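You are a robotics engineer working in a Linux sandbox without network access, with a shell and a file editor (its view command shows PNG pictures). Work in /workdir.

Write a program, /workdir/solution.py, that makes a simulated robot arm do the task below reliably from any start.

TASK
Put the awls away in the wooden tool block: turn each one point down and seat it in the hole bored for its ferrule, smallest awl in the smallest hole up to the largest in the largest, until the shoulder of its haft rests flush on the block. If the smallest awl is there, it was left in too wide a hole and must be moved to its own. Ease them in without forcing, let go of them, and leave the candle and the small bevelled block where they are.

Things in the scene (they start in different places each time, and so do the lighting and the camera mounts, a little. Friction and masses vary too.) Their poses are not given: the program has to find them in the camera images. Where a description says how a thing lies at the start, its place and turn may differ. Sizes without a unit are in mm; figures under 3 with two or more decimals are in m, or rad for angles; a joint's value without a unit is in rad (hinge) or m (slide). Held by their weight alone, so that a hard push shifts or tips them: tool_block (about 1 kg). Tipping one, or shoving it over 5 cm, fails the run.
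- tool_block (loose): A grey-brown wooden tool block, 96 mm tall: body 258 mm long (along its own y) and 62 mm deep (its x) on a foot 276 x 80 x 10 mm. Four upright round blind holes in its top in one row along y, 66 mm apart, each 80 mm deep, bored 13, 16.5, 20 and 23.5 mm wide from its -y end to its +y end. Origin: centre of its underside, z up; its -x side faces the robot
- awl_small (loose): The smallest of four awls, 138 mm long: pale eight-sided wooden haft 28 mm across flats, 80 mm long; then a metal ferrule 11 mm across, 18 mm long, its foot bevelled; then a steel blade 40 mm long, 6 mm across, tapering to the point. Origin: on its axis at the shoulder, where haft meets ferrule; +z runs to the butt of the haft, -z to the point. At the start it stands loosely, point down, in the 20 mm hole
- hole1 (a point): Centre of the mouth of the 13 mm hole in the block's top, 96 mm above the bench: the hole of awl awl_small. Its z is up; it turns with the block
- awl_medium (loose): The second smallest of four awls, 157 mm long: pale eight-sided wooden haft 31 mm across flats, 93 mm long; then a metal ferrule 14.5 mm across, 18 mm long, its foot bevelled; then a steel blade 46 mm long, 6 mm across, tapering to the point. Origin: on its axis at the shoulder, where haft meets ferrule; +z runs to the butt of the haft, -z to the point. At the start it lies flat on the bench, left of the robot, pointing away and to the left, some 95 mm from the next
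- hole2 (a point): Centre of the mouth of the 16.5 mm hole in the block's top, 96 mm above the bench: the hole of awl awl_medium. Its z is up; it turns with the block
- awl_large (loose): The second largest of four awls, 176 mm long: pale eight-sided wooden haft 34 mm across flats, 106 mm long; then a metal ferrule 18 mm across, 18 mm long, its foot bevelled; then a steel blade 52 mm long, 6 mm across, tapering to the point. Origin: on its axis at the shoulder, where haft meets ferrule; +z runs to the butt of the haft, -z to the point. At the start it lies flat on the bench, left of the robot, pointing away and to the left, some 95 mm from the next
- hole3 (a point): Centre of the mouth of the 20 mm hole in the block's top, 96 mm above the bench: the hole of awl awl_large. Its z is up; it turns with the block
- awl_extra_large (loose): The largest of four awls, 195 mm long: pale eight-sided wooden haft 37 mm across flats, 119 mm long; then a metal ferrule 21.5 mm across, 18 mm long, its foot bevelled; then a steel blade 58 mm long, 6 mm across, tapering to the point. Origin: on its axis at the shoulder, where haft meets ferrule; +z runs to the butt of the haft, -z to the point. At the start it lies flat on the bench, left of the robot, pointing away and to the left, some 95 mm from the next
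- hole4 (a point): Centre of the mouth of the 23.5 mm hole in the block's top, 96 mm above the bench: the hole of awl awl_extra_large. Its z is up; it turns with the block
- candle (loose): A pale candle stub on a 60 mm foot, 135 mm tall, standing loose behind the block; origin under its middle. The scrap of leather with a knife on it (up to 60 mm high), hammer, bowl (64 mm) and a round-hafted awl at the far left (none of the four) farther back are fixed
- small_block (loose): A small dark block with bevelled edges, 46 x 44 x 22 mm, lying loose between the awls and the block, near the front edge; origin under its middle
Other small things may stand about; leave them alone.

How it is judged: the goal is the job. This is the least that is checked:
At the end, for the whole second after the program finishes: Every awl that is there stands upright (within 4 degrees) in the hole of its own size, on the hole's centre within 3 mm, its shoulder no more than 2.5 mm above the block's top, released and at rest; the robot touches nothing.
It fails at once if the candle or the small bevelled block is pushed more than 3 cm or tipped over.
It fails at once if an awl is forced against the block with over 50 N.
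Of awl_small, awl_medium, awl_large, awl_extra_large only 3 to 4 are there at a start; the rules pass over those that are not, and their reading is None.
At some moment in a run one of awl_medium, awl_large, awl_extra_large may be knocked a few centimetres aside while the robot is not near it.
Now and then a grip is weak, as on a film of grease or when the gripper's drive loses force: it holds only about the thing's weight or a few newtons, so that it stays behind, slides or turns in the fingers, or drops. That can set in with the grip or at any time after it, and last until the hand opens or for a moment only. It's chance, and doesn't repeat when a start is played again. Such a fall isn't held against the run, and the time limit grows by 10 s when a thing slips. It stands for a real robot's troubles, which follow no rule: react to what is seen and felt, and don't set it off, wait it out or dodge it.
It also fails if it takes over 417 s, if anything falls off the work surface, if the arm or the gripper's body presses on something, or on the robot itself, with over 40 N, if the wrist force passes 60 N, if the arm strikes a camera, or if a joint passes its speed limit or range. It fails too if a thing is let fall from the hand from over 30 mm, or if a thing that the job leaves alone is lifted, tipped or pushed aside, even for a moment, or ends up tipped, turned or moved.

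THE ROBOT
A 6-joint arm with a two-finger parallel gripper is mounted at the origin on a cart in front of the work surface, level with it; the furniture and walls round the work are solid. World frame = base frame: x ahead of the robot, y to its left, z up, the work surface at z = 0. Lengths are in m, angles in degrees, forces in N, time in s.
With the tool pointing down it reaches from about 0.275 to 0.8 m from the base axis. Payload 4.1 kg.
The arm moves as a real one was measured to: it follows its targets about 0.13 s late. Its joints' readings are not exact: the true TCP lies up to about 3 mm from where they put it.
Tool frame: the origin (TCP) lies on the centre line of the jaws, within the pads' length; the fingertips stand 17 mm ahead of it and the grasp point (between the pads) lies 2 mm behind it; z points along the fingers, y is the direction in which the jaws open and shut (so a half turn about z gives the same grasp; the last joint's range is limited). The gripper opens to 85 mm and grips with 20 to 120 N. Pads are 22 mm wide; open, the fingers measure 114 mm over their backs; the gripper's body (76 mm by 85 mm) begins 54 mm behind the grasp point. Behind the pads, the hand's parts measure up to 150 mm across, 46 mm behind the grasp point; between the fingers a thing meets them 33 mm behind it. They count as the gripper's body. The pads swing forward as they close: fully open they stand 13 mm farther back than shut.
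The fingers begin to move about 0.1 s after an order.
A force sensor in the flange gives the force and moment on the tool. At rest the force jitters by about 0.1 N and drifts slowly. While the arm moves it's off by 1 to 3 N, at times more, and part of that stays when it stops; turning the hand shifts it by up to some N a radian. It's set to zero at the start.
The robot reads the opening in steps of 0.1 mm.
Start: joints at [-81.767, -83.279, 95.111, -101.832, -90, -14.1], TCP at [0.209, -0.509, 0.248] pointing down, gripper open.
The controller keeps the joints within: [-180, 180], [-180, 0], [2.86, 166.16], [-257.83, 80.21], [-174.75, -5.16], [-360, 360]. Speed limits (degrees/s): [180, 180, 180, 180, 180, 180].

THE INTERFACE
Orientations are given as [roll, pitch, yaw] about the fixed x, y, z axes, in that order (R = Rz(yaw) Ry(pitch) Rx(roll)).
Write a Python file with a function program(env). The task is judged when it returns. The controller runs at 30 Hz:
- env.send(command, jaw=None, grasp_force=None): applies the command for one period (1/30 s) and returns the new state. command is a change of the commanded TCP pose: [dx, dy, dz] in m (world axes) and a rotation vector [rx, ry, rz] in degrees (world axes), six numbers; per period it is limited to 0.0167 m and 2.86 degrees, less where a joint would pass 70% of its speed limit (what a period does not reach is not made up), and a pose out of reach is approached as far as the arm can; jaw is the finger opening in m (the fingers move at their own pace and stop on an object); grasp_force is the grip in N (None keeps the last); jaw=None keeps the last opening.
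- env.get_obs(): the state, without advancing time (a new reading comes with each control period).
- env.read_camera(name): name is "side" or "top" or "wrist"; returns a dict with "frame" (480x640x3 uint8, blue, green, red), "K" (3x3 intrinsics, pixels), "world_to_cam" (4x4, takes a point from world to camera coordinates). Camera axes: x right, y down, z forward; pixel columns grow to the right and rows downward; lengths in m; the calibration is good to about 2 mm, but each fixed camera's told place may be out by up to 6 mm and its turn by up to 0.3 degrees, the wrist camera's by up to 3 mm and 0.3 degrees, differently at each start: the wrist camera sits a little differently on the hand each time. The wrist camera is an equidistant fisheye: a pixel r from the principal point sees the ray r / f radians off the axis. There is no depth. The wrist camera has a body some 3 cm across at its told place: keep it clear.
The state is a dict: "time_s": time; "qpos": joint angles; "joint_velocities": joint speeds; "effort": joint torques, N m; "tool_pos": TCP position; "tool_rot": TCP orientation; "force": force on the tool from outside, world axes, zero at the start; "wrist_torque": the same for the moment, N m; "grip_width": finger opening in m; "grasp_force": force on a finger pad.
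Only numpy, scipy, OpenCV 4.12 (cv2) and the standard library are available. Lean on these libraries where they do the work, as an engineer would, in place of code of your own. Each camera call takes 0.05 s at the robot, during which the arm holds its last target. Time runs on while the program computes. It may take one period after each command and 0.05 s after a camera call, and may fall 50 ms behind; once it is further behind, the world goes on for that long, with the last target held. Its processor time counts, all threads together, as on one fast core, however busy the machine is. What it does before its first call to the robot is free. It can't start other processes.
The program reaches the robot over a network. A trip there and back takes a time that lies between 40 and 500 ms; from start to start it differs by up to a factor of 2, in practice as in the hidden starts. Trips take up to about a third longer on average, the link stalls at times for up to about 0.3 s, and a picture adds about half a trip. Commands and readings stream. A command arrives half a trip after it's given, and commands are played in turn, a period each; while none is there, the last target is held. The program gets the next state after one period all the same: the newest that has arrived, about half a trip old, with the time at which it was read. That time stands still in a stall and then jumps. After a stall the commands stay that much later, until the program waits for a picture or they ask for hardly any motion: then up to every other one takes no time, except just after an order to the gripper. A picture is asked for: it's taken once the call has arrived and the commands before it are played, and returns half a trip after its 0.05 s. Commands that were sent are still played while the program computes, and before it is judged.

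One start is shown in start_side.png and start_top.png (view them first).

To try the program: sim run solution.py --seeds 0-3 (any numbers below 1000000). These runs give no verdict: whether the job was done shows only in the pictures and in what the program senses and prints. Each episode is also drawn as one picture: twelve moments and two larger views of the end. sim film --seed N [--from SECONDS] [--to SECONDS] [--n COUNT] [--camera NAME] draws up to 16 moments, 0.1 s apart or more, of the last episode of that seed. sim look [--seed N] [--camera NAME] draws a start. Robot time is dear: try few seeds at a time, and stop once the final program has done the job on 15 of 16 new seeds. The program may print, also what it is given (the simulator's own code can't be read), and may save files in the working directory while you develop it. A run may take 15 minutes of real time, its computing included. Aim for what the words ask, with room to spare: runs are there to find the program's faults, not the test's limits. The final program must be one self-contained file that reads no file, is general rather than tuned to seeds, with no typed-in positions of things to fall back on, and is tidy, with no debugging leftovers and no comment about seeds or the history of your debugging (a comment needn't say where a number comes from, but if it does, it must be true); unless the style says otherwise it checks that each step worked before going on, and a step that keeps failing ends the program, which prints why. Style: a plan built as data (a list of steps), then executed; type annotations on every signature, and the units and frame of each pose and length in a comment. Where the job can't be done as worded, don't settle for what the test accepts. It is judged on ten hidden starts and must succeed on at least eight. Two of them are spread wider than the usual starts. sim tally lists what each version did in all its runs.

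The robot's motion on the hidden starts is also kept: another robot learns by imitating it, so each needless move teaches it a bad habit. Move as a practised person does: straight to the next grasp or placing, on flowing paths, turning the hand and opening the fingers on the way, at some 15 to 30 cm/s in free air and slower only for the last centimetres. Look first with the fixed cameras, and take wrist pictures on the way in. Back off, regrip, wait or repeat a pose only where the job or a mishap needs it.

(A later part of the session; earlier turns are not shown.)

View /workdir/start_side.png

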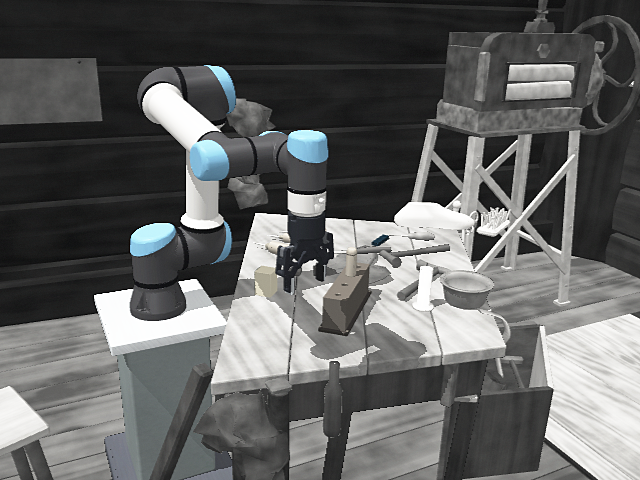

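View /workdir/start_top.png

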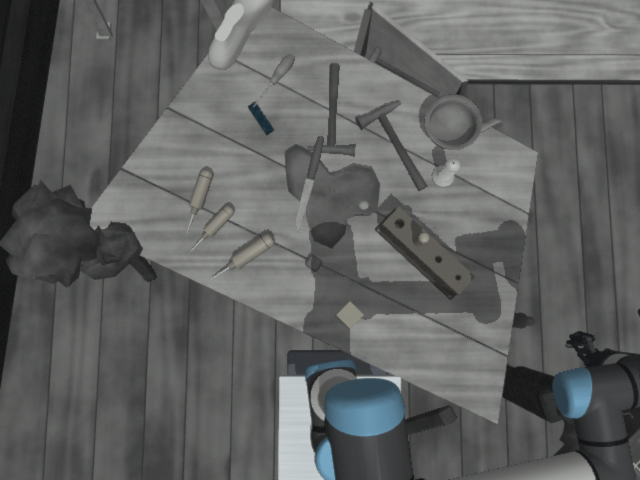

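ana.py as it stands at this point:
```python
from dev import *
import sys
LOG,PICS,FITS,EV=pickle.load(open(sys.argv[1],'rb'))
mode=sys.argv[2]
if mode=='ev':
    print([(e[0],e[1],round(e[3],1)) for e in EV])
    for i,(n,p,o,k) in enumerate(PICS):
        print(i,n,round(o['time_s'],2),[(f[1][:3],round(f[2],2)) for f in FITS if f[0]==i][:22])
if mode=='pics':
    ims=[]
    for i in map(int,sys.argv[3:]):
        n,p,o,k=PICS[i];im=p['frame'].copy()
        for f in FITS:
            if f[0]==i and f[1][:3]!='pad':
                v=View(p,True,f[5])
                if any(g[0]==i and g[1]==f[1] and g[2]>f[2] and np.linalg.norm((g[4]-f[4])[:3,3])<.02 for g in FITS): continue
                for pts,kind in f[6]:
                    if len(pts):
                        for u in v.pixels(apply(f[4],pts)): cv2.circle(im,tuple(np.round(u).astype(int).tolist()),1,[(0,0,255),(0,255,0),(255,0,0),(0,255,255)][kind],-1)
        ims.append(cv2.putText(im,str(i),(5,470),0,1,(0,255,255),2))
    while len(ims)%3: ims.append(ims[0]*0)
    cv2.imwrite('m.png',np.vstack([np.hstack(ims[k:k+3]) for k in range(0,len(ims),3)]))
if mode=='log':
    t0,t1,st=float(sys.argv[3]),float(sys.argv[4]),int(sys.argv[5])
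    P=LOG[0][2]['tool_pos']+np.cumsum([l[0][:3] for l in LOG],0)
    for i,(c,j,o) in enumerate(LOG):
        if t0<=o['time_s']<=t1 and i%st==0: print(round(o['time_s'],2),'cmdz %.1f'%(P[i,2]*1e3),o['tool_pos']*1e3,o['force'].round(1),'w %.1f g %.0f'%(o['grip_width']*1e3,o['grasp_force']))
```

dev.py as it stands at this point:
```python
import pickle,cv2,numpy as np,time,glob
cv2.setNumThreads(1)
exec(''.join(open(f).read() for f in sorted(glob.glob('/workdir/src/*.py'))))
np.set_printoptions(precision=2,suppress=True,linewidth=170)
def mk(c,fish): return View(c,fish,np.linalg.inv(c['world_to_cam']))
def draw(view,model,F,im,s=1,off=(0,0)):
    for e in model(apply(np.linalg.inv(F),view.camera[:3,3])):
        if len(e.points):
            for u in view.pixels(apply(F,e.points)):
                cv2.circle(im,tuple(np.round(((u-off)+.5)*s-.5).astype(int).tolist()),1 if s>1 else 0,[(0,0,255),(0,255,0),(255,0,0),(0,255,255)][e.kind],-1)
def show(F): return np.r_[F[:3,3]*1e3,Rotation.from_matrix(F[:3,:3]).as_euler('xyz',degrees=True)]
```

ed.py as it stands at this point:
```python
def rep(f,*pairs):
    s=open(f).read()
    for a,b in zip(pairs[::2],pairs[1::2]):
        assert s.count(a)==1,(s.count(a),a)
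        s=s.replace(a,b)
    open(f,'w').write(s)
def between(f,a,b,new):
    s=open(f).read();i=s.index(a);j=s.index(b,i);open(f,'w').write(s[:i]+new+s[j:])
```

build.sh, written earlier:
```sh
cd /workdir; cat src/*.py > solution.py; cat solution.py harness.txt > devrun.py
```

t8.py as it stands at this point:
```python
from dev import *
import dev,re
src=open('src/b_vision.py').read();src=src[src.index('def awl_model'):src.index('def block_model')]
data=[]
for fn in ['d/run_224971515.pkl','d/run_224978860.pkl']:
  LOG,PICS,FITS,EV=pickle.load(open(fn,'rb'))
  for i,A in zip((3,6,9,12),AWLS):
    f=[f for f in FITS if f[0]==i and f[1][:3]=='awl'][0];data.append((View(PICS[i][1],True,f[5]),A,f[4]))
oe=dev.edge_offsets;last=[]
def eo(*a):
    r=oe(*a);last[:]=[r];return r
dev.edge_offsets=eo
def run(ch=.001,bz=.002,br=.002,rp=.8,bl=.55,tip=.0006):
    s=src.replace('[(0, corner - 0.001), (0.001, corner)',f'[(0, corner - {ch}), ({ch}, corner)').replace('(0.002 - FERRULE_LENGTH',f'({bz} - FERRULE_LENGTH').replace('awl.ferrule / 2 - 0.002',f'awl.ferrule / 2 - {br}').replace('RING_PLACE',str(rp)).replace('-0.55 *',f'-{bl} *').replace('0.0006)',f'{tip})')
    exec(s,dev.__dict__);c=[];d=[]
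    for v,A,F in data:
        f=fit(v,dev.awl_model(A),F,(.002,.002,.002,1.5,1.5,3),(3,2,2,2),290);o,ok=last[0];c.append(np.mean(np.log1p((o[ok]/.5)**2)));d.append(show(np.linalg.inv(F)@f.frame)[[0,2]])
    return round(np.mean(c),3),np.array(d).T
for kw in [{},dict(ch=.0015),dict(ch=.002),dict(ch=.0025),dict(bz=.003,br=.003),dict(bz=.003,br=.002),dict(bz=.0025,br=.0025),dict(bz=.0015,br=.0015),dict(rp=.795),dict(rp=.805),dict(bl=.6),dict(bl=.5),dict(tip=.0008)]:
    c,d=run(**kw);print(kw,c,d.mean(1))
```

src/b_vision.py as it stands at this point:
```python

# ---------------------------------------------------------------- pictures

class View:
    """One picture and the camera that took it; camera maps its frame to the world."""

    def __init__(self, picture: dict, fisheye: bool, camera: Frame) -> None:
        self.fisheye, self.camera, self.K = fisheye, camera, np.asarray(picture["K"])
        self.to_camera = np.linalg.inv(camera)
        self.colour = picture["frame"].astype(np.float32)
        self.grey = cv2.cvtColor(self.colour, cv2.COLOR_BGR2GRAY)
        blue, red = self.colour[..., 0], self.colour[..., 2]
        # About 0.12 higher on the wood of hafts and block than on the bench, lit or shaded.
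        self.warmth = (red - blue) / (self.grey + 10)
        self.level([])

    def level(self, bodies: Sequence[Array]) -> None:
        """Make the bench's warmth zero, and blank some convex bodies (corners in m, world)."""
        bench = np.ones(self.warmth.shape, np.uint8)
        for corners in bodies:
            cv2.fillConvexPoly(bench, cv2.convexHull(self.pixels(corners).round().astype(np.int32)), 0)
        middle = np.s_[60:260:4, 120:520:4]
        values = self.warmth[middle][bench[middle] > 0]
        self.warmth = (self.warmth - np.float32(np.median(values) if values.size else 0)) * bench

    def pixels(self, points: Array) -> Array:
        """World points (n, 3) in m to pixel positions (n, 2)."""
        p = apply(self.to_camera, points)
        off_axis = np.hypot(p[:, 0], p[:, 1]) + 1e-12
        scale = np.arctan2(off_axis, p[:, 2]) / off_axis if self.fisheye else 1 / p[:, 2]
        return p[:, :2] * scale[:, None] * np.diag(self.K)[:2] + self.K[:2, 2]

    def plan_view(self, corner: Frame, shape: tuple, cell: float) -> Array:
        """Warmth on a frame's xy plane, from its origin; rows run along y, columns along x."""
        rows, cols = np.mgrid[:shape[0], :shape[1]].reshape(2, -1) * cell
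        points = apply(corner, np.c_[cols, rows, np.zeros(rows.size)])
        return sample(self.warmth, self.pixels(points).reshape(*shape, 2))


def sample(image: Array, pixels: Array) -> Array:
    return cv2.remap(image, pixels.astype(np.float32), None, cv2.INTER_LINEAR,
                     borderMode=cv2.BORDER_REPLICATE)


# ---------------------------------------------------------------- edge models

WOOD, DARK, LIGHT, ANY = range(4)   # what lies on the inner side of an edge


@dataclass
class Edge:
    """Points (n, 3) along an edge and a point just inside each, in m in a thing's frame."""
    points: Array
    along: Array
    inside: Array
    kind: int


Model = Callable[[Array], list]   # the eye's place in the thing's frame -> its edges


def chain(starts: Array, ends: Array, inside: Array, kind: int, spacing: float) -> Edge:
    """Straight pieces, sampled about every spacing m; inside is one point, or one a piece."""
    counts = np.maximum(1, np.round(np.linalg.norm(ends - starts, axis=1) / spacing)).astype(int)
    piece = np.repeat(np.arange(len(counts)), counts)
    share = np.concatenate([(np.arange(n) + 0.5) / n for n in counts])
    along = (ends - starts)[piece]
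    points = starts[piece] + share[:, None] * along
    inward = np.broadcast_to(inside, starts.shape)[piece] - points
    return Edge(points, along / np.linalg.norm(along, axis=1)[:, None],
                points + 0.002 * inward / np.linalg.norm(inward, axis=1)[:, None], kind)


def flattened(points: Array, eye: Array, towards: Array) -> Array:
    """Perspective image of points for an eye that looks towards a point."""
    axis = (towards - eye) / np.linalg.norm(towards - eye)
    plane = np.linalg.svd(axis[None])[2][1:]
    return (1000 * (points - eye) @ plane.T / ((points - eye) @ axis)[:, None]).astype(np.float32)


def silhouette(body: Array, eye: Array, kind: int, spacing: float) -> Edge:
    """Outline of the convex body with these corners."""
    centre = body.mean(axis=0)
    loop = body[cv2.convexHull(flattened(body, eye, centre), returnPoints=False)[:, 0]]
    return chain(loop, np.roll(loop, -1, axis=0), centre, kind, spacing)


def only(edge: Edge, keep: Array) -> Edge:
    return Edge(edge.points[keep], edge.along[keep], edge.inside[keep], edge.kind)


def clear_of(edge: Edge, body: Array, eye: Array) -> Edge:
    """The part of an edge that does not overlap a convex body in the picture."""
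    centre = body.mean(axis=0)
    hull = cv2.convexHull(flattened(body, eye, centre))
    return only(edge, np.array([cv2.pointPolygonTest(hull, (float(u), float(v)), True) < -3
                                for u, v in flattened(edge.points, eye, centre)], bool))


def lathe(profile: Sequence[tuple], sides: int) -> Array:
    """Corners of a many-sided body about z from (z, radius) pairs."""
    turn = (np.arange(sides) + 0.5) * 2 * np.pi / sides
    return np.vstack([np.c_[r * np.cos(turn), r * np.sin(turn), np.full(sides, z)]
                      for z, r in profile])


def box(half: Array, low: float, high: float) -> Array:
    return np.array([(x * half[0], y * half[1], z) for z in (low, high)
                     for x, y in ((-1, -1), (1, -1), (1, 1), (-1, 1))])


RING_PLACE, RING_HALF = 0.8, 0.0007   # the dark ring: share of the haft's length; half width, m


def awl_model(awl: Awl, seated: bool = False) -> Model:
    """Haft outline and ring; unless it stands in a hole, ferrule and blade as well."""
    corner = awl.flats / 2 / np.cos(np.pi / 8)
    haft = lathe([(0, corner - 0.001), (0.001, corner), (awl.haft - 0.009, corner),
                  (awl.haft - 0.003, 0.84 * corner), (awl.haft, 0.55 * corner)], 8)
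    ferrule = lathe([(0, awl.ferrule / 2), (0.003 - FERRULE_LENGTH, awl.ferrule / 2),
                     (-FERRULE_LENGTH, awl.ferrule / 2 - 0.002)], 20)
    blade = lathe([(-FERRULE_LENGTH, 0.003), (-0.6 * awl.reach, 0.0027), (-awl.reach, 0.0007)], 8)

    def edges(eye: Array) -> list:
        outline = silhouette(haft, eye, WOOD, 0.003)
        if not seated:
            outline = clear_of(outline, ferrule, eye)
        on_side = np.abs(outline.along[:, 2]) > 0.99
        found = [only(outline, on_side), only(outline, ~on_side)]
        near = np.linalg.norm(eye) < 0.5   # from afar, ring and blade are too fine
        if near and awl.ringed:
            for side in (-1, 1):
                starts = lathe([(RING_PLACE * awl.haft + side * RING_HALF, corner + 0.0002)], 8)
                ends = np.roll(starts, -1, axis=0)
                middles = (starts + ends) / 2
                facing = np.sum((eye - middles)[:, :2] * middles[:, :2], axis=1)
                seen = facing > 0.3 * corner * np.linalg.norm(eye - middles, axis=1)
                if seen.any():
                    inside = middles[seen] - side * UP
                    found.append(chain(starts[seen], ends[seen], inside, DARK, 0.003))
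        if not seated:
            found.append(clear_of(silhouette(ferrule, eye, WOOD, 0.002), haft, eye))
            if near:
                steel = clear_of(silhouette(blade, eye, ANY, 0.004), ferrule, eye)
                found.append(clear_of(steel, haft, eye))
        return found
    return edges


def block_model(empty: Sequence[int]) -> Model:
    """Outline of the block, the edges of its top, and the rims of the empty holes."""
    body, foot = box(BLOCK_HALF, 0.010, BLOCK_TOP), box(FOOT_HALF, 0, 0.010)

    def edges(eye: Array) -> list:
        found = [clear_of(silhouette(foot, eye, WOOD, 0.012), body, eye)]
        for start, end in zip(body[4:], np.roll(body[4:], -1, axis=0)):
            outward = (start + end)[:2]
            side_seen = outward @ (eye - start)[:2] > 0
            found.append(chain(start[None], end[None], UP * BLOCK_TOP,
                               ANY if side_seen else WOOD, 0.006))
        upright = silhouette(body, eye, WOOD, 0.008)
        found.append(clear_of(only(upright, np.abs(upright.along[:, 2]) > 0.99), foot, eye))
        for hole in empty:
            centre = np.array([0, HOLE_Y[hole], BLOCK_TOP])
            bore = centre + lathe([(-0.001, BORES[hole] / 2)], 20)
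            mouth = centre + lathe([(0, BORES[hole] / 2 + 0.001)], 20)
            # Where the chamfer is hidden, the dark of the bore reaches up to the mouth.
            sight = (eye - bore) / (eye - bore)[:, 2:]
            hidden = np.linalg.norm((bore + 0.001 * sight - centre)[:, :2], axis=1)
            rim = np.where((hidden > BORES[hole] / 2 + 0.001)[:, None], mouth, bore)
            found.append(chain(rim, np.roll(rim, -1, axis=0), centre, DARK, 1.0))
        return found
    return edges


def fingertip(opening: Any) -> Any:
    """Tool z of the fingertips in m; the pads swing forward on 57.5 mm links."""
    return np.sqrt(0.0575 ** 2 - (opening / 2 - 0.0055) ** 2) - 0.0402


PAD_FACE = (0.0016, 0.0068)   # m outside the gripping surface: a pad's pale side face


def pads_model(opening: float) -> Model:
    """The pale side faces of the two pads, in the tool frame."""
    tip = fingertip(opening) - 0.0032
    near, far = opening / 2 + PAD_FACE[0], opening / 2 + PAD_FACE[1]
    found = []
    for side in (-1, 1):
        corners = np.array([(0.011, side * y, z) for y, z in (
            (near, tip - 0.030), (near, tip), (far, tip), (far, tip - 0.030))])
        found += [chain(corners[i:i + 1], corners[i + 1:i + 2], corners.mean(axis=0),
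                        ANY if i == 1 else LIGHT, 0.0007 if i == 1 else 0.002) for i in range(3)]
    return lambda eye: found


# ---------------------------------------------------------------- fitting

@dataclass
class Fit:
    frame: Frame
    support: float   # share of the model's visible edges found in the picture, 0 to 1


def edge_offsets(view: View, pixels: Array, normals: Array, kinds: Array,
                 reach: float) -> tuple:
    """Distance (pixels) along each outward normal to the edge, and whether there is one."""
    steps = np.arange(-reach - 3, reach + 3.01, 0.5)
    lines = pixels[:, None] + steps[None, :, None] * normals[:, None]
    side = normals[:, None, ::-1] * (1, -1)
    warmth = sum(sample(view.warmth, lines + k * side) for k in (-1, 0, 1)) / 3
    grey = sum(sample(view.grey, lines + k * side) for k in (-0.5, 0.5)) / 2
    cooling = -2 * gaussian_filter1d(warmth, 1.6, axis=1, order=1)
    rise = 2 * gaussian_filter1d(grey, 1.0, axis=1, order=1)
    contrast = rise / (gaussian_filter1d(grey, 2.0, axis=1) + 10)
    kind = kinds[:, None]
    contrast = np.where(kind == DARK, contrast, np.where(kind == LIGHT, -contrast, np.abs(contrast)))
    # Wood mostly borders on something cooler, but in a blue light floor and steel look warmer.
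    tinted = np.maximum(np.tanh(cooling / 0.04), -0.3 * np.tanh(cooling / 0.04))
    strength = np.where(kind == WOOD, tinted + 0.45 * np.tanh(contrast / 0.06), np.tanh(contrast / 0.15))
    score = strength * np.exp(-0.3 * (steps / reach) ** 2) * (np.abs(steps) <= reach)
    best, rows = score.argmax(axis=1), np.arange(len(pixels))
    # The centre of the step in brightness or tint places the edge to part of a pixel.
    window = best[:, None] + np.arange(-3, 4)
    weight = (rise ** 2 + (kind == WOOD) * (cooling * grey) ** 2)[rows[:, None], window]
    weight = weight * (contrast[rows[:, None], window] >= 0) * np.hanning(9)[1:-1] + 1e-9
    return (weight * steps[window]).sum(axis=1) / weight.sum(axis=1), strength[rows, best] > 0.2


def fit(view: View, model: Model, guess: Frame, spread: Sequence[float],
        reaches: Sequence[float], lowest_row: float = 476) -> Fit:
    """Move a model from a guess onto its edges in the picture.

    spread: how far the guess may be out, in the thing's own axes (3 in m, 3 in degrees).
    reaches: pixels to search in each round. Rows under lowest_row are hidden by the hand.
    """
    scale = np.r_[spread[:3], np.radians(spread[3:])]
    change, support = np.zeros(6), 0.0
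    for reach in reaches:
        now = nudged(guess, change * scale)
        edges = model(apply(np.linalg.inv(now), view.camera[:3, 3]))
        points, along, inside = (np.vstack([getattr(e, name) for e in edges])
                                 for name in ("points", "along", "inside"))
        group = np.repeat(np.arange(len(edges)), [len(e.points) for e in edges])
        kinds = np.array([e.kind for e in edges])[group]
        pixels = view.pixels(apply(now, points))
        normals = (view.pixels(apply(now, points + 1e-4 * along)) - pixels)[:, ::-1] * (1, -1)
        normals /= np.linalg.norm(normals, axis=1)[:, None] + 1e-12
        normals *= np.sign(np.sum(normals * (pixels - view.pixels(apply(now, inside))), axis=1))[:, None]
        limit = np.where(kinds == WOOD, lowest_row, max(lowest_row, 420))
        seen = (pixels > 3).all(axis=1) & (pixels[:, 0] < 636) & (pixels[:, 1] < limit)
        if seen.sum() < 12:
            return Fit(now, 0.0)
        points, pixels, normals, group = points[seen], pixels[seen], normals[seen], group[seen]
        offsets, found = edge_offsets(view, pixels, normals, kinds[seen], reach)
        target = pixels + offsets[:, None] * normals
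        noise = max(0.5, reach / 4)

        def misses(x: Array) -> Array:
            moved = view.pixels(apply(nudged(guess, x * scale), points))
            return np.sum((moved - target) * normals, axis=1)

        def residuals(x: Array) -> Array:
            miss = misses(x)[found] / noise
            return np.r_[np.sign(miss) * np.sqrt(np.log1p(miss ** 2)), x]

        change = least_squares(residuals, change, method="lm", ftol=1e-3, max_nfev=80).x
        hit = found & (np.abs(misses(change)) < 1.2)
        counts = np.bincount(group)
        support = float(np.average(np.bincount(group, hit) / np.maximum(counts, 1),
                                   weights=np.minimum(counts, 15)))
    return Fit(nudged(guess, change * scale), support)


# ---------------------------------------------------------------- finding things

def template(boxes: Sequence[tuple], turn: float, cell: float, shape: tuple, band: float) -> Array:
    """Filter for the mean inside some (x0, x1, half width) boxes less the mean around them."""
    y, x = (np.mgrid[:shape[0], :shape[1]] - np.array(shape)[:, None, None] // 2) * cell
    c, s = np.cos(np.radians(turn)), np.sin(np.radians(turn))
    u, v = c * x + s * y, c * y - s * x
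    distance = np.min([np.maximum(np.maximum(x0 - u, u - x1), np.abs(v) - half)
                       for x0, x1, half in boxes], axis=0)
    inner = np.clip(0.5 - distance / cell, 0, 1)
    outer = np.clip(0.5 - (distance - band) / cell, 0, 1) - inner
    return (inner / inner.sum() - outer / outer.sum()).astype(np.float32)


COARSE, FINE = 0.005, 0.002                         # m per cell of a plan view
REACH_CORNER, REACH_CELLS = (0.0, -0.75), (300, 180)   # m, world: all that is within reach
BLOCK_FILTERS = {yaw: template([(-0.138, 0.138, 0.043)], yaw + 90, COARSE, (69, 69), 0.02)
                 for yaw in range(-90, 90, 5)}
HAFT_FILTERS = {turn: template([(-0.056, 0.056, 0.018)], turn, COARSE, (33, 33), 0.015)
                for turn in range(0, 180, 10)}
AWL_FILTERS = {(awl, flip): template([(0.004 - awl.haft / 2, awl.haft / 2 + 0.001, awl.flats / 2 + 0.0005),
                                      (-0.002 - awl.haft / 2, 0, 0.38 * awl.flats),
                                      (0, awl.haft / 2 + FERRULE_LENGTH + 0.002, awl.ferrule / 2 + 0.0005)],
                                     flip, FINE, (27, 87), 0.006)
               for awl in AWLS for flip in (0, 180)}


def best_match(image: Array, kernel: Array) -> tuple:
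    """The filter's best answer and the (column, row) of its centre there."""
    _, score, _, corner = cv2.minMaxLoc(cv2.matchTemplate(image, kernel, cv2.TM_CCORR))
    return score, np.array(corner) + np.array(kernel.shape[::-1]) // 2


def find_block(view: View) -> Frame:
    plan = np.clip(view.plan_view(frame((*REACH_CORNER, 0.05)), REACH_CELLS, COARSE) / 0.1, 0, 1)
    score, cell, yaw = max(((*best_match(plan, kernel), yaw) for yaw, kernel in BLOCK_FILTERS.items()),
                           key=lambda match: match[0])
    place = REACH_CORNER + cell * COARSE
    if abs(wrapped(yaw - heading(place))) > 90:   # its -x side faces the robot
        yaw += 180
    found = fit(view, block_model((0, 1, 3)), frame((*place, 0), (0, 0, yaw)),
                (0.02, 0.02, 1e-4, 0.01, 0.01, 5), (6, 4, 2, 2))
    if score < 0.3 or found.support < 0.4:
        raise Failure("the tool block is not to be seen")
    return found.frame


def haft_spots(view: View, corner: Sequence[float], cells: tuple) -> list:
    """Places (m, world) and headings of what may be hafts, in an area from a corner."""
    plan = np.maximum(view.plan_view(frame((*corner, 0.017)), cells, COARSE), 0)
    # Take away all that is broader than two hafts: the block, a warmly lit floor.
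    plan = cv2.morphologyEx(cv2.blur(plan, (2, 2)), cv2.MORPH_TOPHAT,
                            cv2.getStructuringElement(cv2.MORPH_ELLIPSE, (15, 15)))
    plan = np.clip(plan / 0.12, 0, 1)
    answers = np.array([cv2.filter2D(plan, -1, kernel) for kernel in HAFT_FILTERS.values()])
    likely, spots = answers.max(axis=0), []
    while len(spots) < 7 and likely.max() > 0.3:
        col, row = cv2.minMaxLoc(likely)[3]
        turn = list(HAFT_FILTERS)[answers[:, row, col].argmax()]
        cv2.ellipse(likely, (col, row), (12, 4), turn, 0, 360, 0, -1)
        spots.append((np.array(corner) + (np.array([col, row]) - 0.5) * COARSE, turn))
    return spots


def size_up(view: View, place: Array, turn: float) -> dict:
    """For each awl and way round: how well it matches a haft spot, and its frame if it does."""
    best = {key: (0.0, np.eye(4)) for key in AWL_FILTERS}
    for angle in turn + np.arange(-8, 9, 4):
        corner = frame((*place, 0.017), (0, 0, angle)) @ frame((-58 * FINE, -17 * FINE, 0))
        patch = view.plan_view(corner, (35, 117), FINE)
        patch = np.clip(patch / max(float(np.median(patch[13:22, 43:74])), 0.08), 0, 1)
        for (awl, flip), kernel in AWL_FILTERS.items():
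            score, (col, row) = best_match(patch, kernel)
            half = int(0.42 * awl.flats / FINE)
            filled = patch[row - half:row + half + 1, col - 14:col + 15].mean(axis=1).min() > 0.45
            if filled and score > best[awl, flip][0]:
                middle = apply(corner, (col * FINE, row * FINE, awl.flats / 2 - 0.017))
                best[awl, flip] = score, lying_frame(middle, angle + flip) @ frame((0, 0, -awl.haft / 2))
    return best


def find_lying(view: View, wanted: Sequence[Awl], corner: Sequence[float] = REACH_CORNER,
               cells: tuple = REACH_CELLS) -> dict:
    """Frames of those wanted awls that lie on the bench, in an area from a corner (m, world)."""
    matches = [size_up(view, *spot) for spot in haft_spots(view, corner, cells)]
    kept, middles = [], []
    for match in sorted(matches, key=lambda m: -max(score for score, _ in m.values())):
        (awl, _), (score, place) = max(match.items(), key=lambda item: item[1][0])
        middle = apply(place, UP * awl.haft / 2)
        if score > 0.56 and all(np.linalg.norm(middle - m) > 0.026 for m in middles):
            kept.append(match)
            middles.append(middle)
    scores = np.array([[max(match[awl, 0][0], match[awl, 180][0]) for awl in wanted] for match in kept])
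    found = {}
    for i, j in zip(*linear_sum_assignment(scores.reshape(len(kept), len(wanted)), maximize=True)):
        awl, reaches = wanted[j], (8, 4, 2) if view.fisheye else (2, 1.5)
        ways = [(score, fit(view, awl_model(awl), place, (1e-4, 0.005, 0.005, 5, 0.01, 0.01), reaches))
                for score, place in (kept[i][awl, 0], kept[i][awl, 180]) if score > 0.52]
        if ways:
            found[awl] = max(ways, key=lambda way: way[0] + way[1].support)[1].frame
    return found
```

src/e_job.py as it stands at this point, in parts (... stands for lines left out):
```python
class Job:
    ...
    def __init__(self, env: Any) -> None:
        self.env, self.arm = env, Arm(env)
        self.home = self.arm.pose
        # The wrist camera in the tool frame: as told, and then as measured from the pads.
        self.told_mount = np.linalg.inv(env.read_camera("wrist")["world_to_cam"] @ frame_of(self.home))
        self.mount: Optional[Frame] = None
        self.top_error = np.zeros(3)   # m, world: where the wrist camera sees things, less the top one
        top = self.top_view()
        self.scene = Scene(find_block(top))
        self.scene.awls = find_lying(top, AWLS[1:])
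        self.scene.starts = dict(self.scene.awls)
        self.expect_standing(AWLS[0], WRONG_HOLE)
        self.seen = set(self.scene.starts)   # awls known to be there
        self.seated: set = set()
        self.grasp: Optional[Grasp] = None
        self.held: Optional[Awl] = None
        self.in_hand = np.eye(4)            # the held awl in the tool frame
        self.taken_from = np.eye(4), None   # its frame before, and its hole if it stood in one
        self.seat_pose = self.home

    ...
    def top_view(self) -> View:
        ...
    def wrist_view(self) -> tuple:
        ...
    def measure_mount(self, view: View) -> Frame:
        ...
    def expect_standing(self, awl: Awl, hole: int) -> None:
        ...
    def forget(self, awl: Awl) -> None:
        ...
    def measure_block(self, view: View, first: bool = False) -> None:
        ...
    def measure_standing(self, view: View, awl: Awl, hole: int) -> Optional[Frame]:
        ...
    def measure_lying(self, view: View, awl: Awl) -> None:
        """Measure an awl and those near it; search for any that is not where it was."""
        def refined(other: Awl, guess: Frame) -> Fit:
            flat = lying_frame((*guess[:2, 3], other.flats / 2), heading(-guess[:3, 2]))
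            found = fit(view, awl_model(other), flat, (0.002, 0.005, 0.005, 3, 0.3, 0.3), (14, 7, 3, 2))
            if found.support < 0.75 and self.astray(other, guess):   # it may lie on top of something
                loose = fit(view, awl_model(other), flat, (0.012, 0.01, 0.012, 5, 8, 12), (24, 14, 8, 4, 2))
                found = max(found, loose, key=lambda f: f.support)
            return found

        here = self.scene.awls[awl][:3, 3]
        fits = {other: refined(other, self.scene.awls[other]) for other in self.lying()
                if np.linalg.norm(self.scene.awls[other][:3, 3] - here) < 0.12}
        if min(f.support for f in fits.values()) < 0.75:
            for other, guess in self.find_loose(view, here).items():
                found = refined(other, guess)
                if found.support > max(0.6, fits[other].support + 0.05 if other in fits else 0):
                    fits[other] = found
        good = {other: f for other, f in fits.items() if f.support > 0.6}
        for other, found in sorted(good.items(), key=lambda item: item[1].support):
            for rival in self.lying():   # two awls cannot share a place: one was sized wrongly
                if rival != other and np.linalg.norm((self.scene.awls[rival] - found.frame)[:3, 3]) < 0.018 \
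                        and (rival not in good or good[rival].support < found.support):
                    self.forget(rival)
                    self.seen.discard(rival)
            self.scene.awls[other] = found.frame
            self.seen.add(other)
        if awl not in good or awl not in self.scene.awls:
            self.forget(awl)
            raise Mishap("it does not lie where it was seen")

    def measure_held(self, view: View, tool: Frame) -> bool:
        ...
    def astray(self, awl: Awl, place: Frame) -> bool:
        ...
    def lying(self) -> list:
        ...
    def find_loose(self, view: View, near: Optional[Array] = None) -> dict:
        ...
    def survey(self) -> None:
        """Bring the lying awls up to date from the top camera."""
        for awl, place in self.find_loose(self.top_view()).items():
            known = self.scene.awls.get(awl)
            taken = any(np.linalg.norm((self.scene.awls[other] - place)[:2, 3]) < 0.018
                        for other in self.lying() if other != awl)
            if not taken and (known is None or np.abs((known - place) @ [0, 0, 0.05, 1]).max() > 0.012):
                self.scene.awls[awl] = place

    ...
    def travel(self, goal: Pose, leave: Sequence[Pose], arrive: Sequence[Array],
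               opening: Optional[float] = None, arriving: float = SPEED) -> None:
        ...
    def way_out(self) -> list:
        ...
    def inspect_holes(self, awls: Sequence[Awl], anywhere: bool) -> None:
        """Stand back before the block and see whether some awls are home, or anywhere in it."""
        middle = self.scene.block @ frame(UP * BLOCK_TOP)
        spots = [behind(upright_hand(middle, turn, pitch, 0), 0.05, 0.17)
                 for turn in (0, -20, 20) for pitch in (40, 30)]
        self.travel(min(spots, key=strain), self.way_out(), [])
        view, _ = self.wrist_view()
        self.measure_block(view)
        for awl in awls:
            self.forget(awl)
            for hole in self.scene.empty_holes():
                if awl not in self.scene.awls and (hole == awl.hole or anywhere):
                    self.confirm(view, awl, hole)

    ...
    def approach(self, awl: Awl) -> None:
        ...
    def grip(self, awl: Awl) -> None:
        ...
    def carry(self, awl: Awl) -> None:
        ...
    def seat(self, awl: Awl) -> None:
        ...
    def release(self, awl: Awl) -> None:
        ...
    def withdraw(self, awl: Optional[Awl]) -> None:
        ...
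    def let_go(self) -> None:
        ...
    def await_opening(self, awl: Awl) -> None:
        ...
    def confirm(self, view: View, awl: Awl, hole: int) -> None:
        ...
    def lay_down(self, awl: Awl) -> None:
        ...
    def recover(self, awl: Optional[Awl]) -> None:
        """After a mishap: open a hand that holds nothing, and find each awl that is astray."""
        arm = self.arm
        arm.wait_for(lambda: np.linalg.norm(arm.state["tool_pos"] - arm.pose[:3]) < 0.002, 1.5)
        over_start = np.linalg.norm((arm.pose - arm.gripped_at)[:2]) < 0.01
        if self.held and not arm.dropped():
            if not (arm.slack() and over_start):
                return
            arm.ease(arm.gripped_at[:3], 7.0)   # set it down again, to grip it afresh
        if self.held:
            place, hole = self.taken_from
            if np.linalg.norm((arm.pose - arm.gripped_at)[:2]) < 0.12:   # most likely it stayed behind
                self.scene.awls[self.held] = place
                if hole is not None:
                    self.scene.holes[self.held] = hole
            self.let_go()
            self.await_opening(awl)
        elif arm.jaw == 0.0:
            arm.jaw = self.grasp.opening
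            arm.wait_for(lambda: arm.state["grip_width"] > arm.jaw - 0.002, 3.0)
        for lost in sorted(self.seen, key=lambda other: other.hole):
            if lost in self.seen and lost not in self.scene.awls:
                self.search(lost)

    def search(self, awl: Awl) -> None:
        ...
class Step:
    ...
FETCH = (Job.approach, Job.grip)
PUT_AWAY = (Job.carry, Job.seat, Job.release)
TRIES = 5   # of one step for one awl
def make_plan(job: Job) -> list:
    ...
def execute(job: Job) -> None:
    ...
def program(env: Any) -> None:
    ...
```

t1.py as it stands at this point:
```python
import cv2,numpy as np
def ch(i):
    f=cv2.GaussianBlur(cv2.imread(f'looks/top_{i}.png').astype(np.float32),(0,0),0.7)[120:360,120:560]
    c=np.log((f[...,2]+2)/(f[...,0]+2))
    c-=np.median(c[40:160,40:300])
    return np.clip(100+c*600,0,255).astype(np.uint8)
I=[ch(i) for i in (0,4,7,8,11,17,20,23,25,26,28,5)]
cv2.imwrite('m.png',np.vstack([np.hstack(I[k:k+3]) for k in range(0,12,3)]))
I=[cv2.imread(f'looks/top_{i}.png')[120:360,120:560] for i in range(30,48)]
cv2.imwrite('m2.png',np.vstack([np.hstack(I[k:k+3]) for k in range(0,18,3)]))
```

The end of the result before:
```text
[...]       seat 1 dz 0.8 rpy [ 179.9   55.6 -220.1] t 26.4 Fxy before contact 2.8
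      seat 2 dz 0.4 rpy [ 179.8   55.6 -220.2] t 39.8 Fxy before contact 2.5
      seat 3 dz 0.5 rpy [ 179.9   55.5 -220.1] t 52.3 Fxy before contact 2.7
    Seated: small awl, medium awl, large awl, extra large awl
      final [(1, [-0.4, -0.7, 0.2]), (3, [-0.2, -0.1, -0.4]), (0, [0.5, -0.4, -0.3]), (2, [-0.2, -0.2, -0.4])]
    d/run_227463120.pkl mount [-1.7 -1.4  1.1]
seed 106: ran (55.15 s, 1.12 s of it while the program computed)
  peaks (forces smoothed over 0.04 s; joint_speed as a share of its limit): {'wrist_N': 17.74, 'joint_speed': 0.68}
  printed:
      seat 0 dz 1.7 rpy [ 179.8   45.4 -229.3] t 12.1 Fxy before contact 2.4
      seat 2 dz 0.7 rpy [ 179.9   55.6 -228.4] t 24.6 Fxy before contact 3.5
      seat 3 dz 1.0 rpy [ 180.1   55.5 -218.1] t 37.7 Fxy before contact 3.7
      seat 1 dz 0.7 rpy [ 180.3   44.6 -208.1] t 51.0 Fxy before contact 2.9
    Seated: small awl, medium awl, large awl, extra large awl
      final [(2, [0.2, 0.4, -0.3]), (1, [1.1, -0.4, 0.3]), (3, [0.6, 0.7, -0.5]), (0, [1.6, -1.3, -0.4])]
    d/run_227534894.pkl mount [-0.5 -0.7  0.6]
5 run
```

```bash
cd /workdir; python3 ana.py d/run_227526316.pkl ev | cut -c1-220 | head -16; cat > t14.py <<'E'
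from dev import *
LOG,PICS,FITS,EV=pickle.load(open('d/run_227526316.pkl','rb'))
v=mk(PICS[1][1],False)
for sp in haft_spots(v,REACH_CORNER,REACH_CELLS):
    m=size_up(v,*sp);print(sp,np.array([x[0] for x in m.values()]),[round(fit(v,awl_model(a),f,(1e-4,.005,.005,5,.01,.01),(2,1.5)).support,2) for (a,_),(s,f) in m.items() if s>.5])
w=[i for i,p in enumerate(PICS) if p[0]=='wrist'];print(w)
ims=[]
for i in (1,3,w[5],w[-3]):
    f=PICS[i][1]['frame'];b,g,r=cv2.split(cv2.GaussianBlur(f.astype(np.float32),(0,0),1));y=(r+g+b)/3+10
    t=lambda c,k:np.clip(110+k*(c-np.median(c[60:260,120:520])),0,255).astype(np.uint8)[...,None].repeat(3,2)
    ims.append(np.hstack([f,t((r-b)/y,500),t((2*g-r-b)/y,1200)]))
cv2.imwrite('m.png',np.vstack(ims))
E
python3 t14.py
```

View /workdir/m.png

```text
[('approach', 0, 0.6), ('grip', 0, 3.5), ('carry', 0, 5.1), ('seat', 0, 6.6), ('release', 0, 9.9), ('approach', 1, 10.3), ('grip', 1, 13.7), ('carry', 1, 15.2), ('seat', 1, 18.5), ('release', 1, 22.0), ('approach', 2, 22
0 wrist 0.28 []
1 top 0.59 []
2 wrist 3.55 [('pad', 0.86), ('pad', 0.86), ('pad', 0.86), ('pad', 0.85), ('blo', 0.9), ('awl', 0.99), ('awl', 0.99), ('awl', 0.93)]
3 wrist 6.6 [('awl', 1.0), ('blo', 1.0)]
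4 top 10.28 []
5 wrist 13.74 [('awl', 0.96)]
6 wrist 18.52 [('awl', 0.98), ('blo', 0.98)]
7 top 22.41 []
8 wrist 25.42 [('awl', 0.25)]
9 top 25.9 []
10 wrist 28.33 [('blo', 0.96), ('awl', 0.16), ('awl', 0.19), ('awl', 0.16), ('awl', 0.31), ('awl', 0.17), ('awl', 0.39), ('awl', 0.25), ('awl', 0.25), ('awl', 0.17), ('awl', 0.47), ('awl', 0.45), ('awl', 0.5)]
11 top 29.02 []
12 top 31.79 []
13 wrist 34.83 [('awl', 0.24)]
14 top 35.28 []
(array([ 0.14, -0.1 ]), 90) [0.59 0.55 0.58 0.55 0.57 0.44 0.57 0.56] [0.59, 0.53, 0.69, 0.62, 0.61, 0.72, 0.7]
(array([0.25, 0.1 ]), 70) [0.43 0.44 0.43 0.47 0.42 0.48 0.42 0.46] []
(array([0.63, 0.09]), 170) [0.59 0.61 0.   0.38 0.   0.   0.   0.  ] [0.59, 0.58]
(array([0.47, 0.34]), 160) [0.4  0.43 0.44 0.43 0.56 0.56 0.7  0.7 ] [0.73, 0.69, 1.0, 0.65]
(array([0.63, 0.27]), 110) [0.59 0.57 0.78 0.71 0.73 0.71 0.63 0.63] [0.71, 0.7, 1.0, 0.78, 0.81, 0.66, 0.68, 0.36]
(array([ 0.13, -0.15]), 80) [0.41 0.47 0.47 0.49 0.51 0.49 0.55 0.47] [0.62, 0.71]
(array([0.77, 0.01]), 80) [0.34 0.39 0.   0.   0.   0.   0.   0.  ] []
[0, 2, 3, 5, 6, 8, 10, 13, 15, 18, 20, 23, 25, 28, 30, 33, 35, 38, 40, 43]
```

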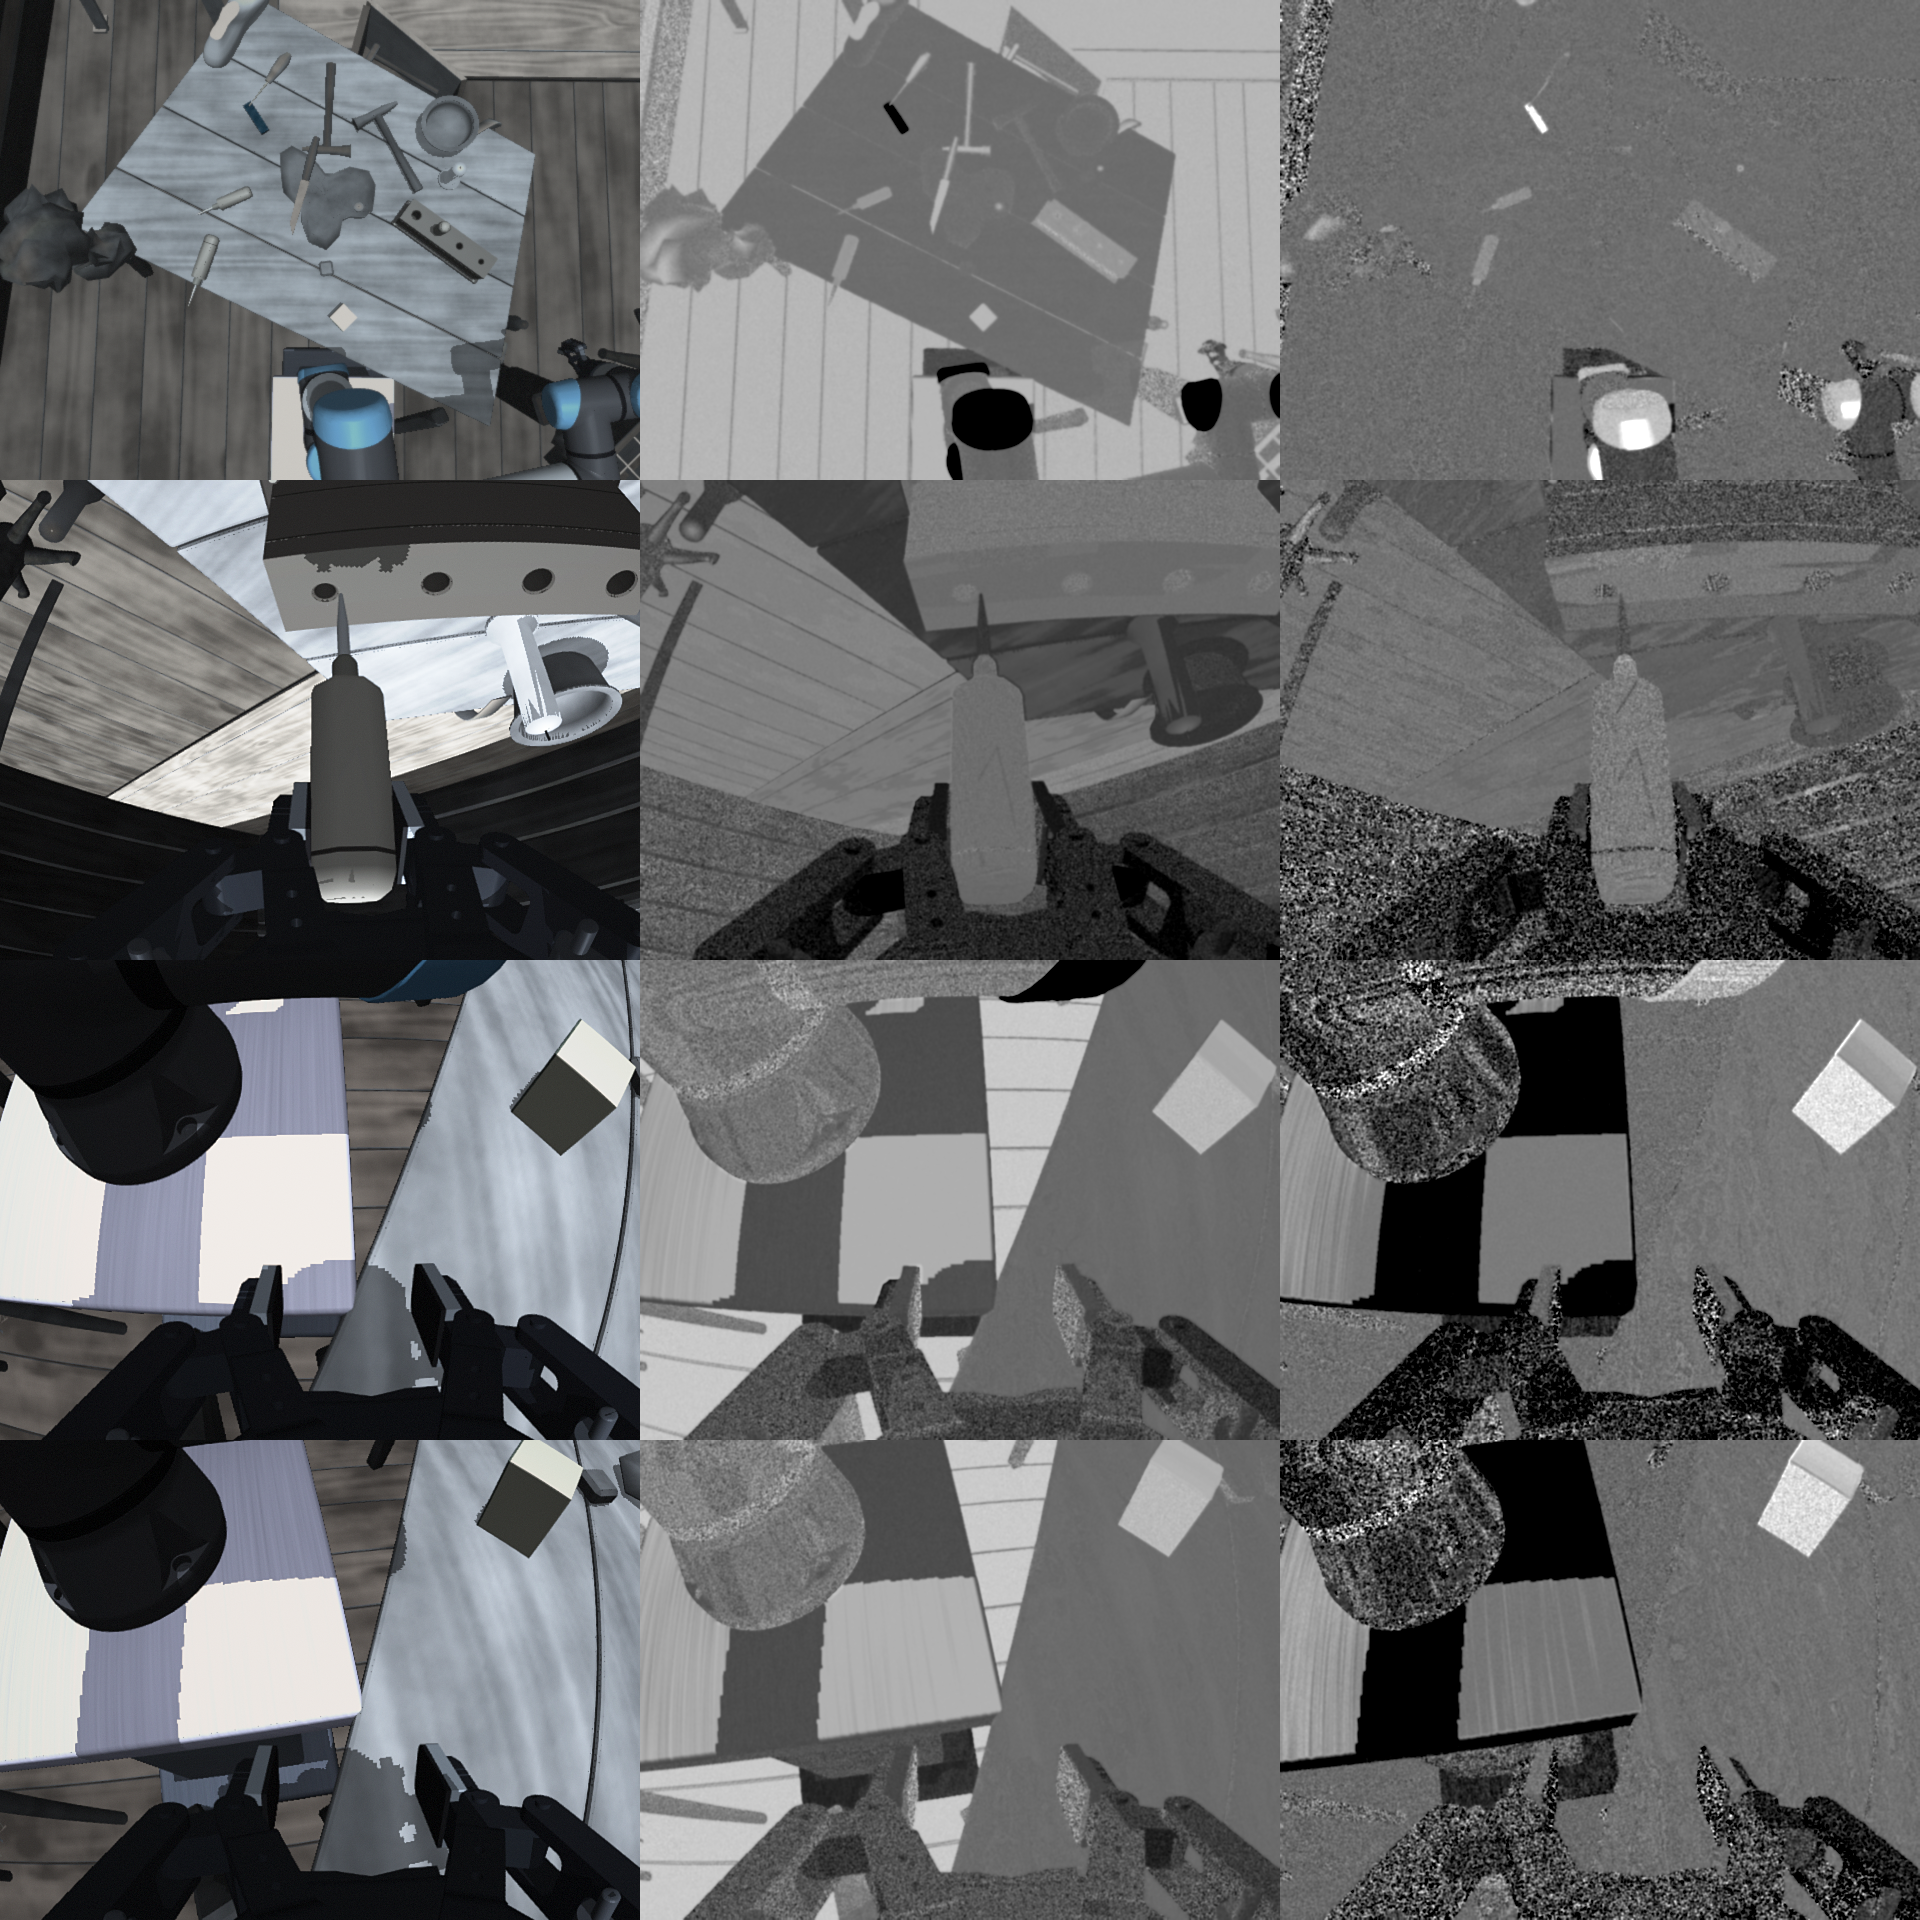

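```bash
cd /workdir; python3 - <<'E'
from ed import *
V='src/b_vision.py';J='src/e_job.py'
s=open(V).read();s=s[:s.index('def find_lying(')]+'''def find_lying(view: View, wanted: Sequence[Awl], corner: Sequence[float] = REACH_CORNER,
               cells: tuple = REACH_CELLS) -> dict:
    """Frames of those wanted awls that lie on the bench, in an area from a corner (m, world)."""
    def settled(match: dict, awl: Awl) -> tuple:
        """Merit (match and edge support, up to 2) and frame of an awl, the better way round."""
        ways = [(0.0, np.eye(4))]
        for score, place in (match[awl, 0], match[awl, 180]):
            if score > 0.52:
                found = fit(view, awl_model(awl), place, (1e-4, 0.005, 0.005, 5, 0.01, 0.01),
                            (8, 4, 2) if view.fisheye else (2, 1.5))
                ways.append((score + found.support, found.frame))
        return max(ways, key=lambda way: way[0])

    matches = [size_up(view, place, turn) for place, turn in haft_spots(view, corner, cells)]
    kept, middles = [], []
    for match in sorted(matches, key=lambda m: -max(score for score, _ in m.values())):
        awl = max(match, key=lambda key: match[key][0])[0]
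        merit, place = settled(match, awl)
        middle = apply(place, UP * awl.haft / 2)
        if merit > LEAST_MERIT and all(np.linalg.norm(middle - m) > 0.026 for m in middles):
            kept.append((match, awl, place))
            middles.append(middle)
    scores = np.array([[max(match[awl, 0][0], match[awl, 180][0]) for awl in wanted] for match, _, _ in kept])
    found = {}
    for i, j in zip(*linear_sum_assignment(scores.reshape(len(kept), len(wanted)), maximize=True)):
        match, likeliest, place = kept[i]
        if scores[i, j] > 0.52:
            found[wanted[j]] = place if wanted[j] == likeliest else settled(match, wanted[j])[1]
    return found

''';open(V,'w').write(s)
rep(V,"REACH_CORNER, REACH_CELLS =","LEAST_MERIT = 1.35                                  # of a lying awl; see find_lying\nREACH_CORNER, REACH_CELLS =",
"    likely, spots = answers.max(axis=0), []\n","    likely, spots = answers.max(axis=0), []\n    rows, cols = np.mgrid[:cells[0], :cells[1]] * COARSE\n    likely[np.hypot(corner[0] + cols, corner[1] + rows) < 0.22] = 0   # the robot's own cart\n")
rep(J,"        self.seen = set(self.scene.starts)   # awls known to be there\n","        self.seen: set = set()              # awls that the wrist camera has shown to be there\n        self.ruled_out: list = []           # m, world: where it has shown a seeming awl to be none\n",
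"            self.forget(awl)\n            raise Mishap(\"it does not lie where it was seen\")","            self.forget(awl)\n            self.ruled_out.append(here)\n            raise Mishap(\"it does not lie where it was seen\")",
"""            taken = any(np.linalg.norm((self.scene.awls[other] - place)[:2, 3]) < 0.018
                        for other in self.lying() if other != awl)
            if not taken and (known""","""            taken = any(np.linalg.norm((self.scene.awls[other] - place)[:2, 3]) < 0.018
                        for other in self.lying() if other != awl)
            false = sum(np.linalg.norm((spot - place[:3, 3])[:2]) < 0.02 for spot in self.ruled_out) > 1
            if not taken and not false and (known""",
"""        for lost in sorted(self.seen, key""","""        if awl is not None and awl not in self.seen:   # it may have been knocked aside
            self.survey()
        for lost in sorted(self.seen, key""")
E
sh build.sh; cat > t15.py <<'E'
from dev import *
c=dict(pickle.load(open('d/p0.pkl','rb'))['top']);old=pickle.load(open('d/scenes_old.pkl','rb'));T=[];F=[];tt=[]
for i in range(140):
    c['frame']=cv2.imread(f'looks/top_{i}.png');v=mk(c,False);t=time.process_time();L=find_lying(v,AWLS[1:]);tt.append(time.process_time()-t);l0=old[i][1]
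    if {a.hole for a in L}!=set(l0) or max(np.abs(l0[a.hole]-f)[:3,3].max() for a,f in L.items())>.003: print(i,list(l0),[(a.hole,round(heading(-f[:3,2]))) for a,f in L.items()])
    for sp in haft_spots(v,REACH_CORNER,REACH_CELLS):
        m=size_up(v,*sp);a=max(m,key=lambda k:m[k][0])[0]
        me=max([0]+[s+fit(v,awl_model(a),f,(1e-4,.005,.005,5,.01,.01),(2,1.5)).support for s,f in (m[a,0],m[a,180]) if s>.52])
        true=any(np.linalg.norm(apply(f,UP*AWLS[k.hole].haft/2)[:2]-sp[0])<.02 for k,f in L.items())
        (T if true else F).append((round(float(me),2),i))
print(sorted(T)[:10],sorted(F)[-10:],np.percentile(tt,[50,100]))
E
python3 t15.py; sim run devrun.py --seeds 78 | grep -v drawn
```

```text
78 [1, 3, 2] [(1, 115), (3, 162)]
[(1.39, 135), (1.5, 68), (1.51, 81), (1.52, 50), (1.53, 25), (1.53, 68), (1.53, 81), (1.53, 95), (1.53, 102), (1.53, 111)] [(0.0, 68), (0.0, 78), (0.0, 78), (0.0, 78), (0.0, 78), (0.0, 94), (0.0, 97), (0.0, 106), (0.0, 110), (1.2, 78)] [0.18 0.32]
seed 78: ran (37.84 s, 1.29 s of it while the program computed)
  peaks (forces smoothed over 0.04 s; joint_speed as a share of its limit): {'wrist_N': 14.01, 'joint_speed': 0.64}
  printed:
      seat 0 dz 1.7 rpy [ 179.7   45.5 -224.4] t 10.1 Fxy before contact 2.3
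      seat 1 dz 1.1 rpy [ 180.    55.2 -215.4] t 22.2 Fxy before contact 2.6
      seat 3 dz 1.0 rpy [ 179.8   55.4 -215.5] t 34.0 Fxy before contact 3.0
    Seated: small awl, medium awl, extra large awl
      final [(3, [0.8, 0.2, -0.1]), (1, [1.4, -0.5, -0.3]), (0, [1.2, -0.9, -0.3])]
    d/run_227720342.pkl mount [ 1.6 -2.3 -0. ]
1 run
```

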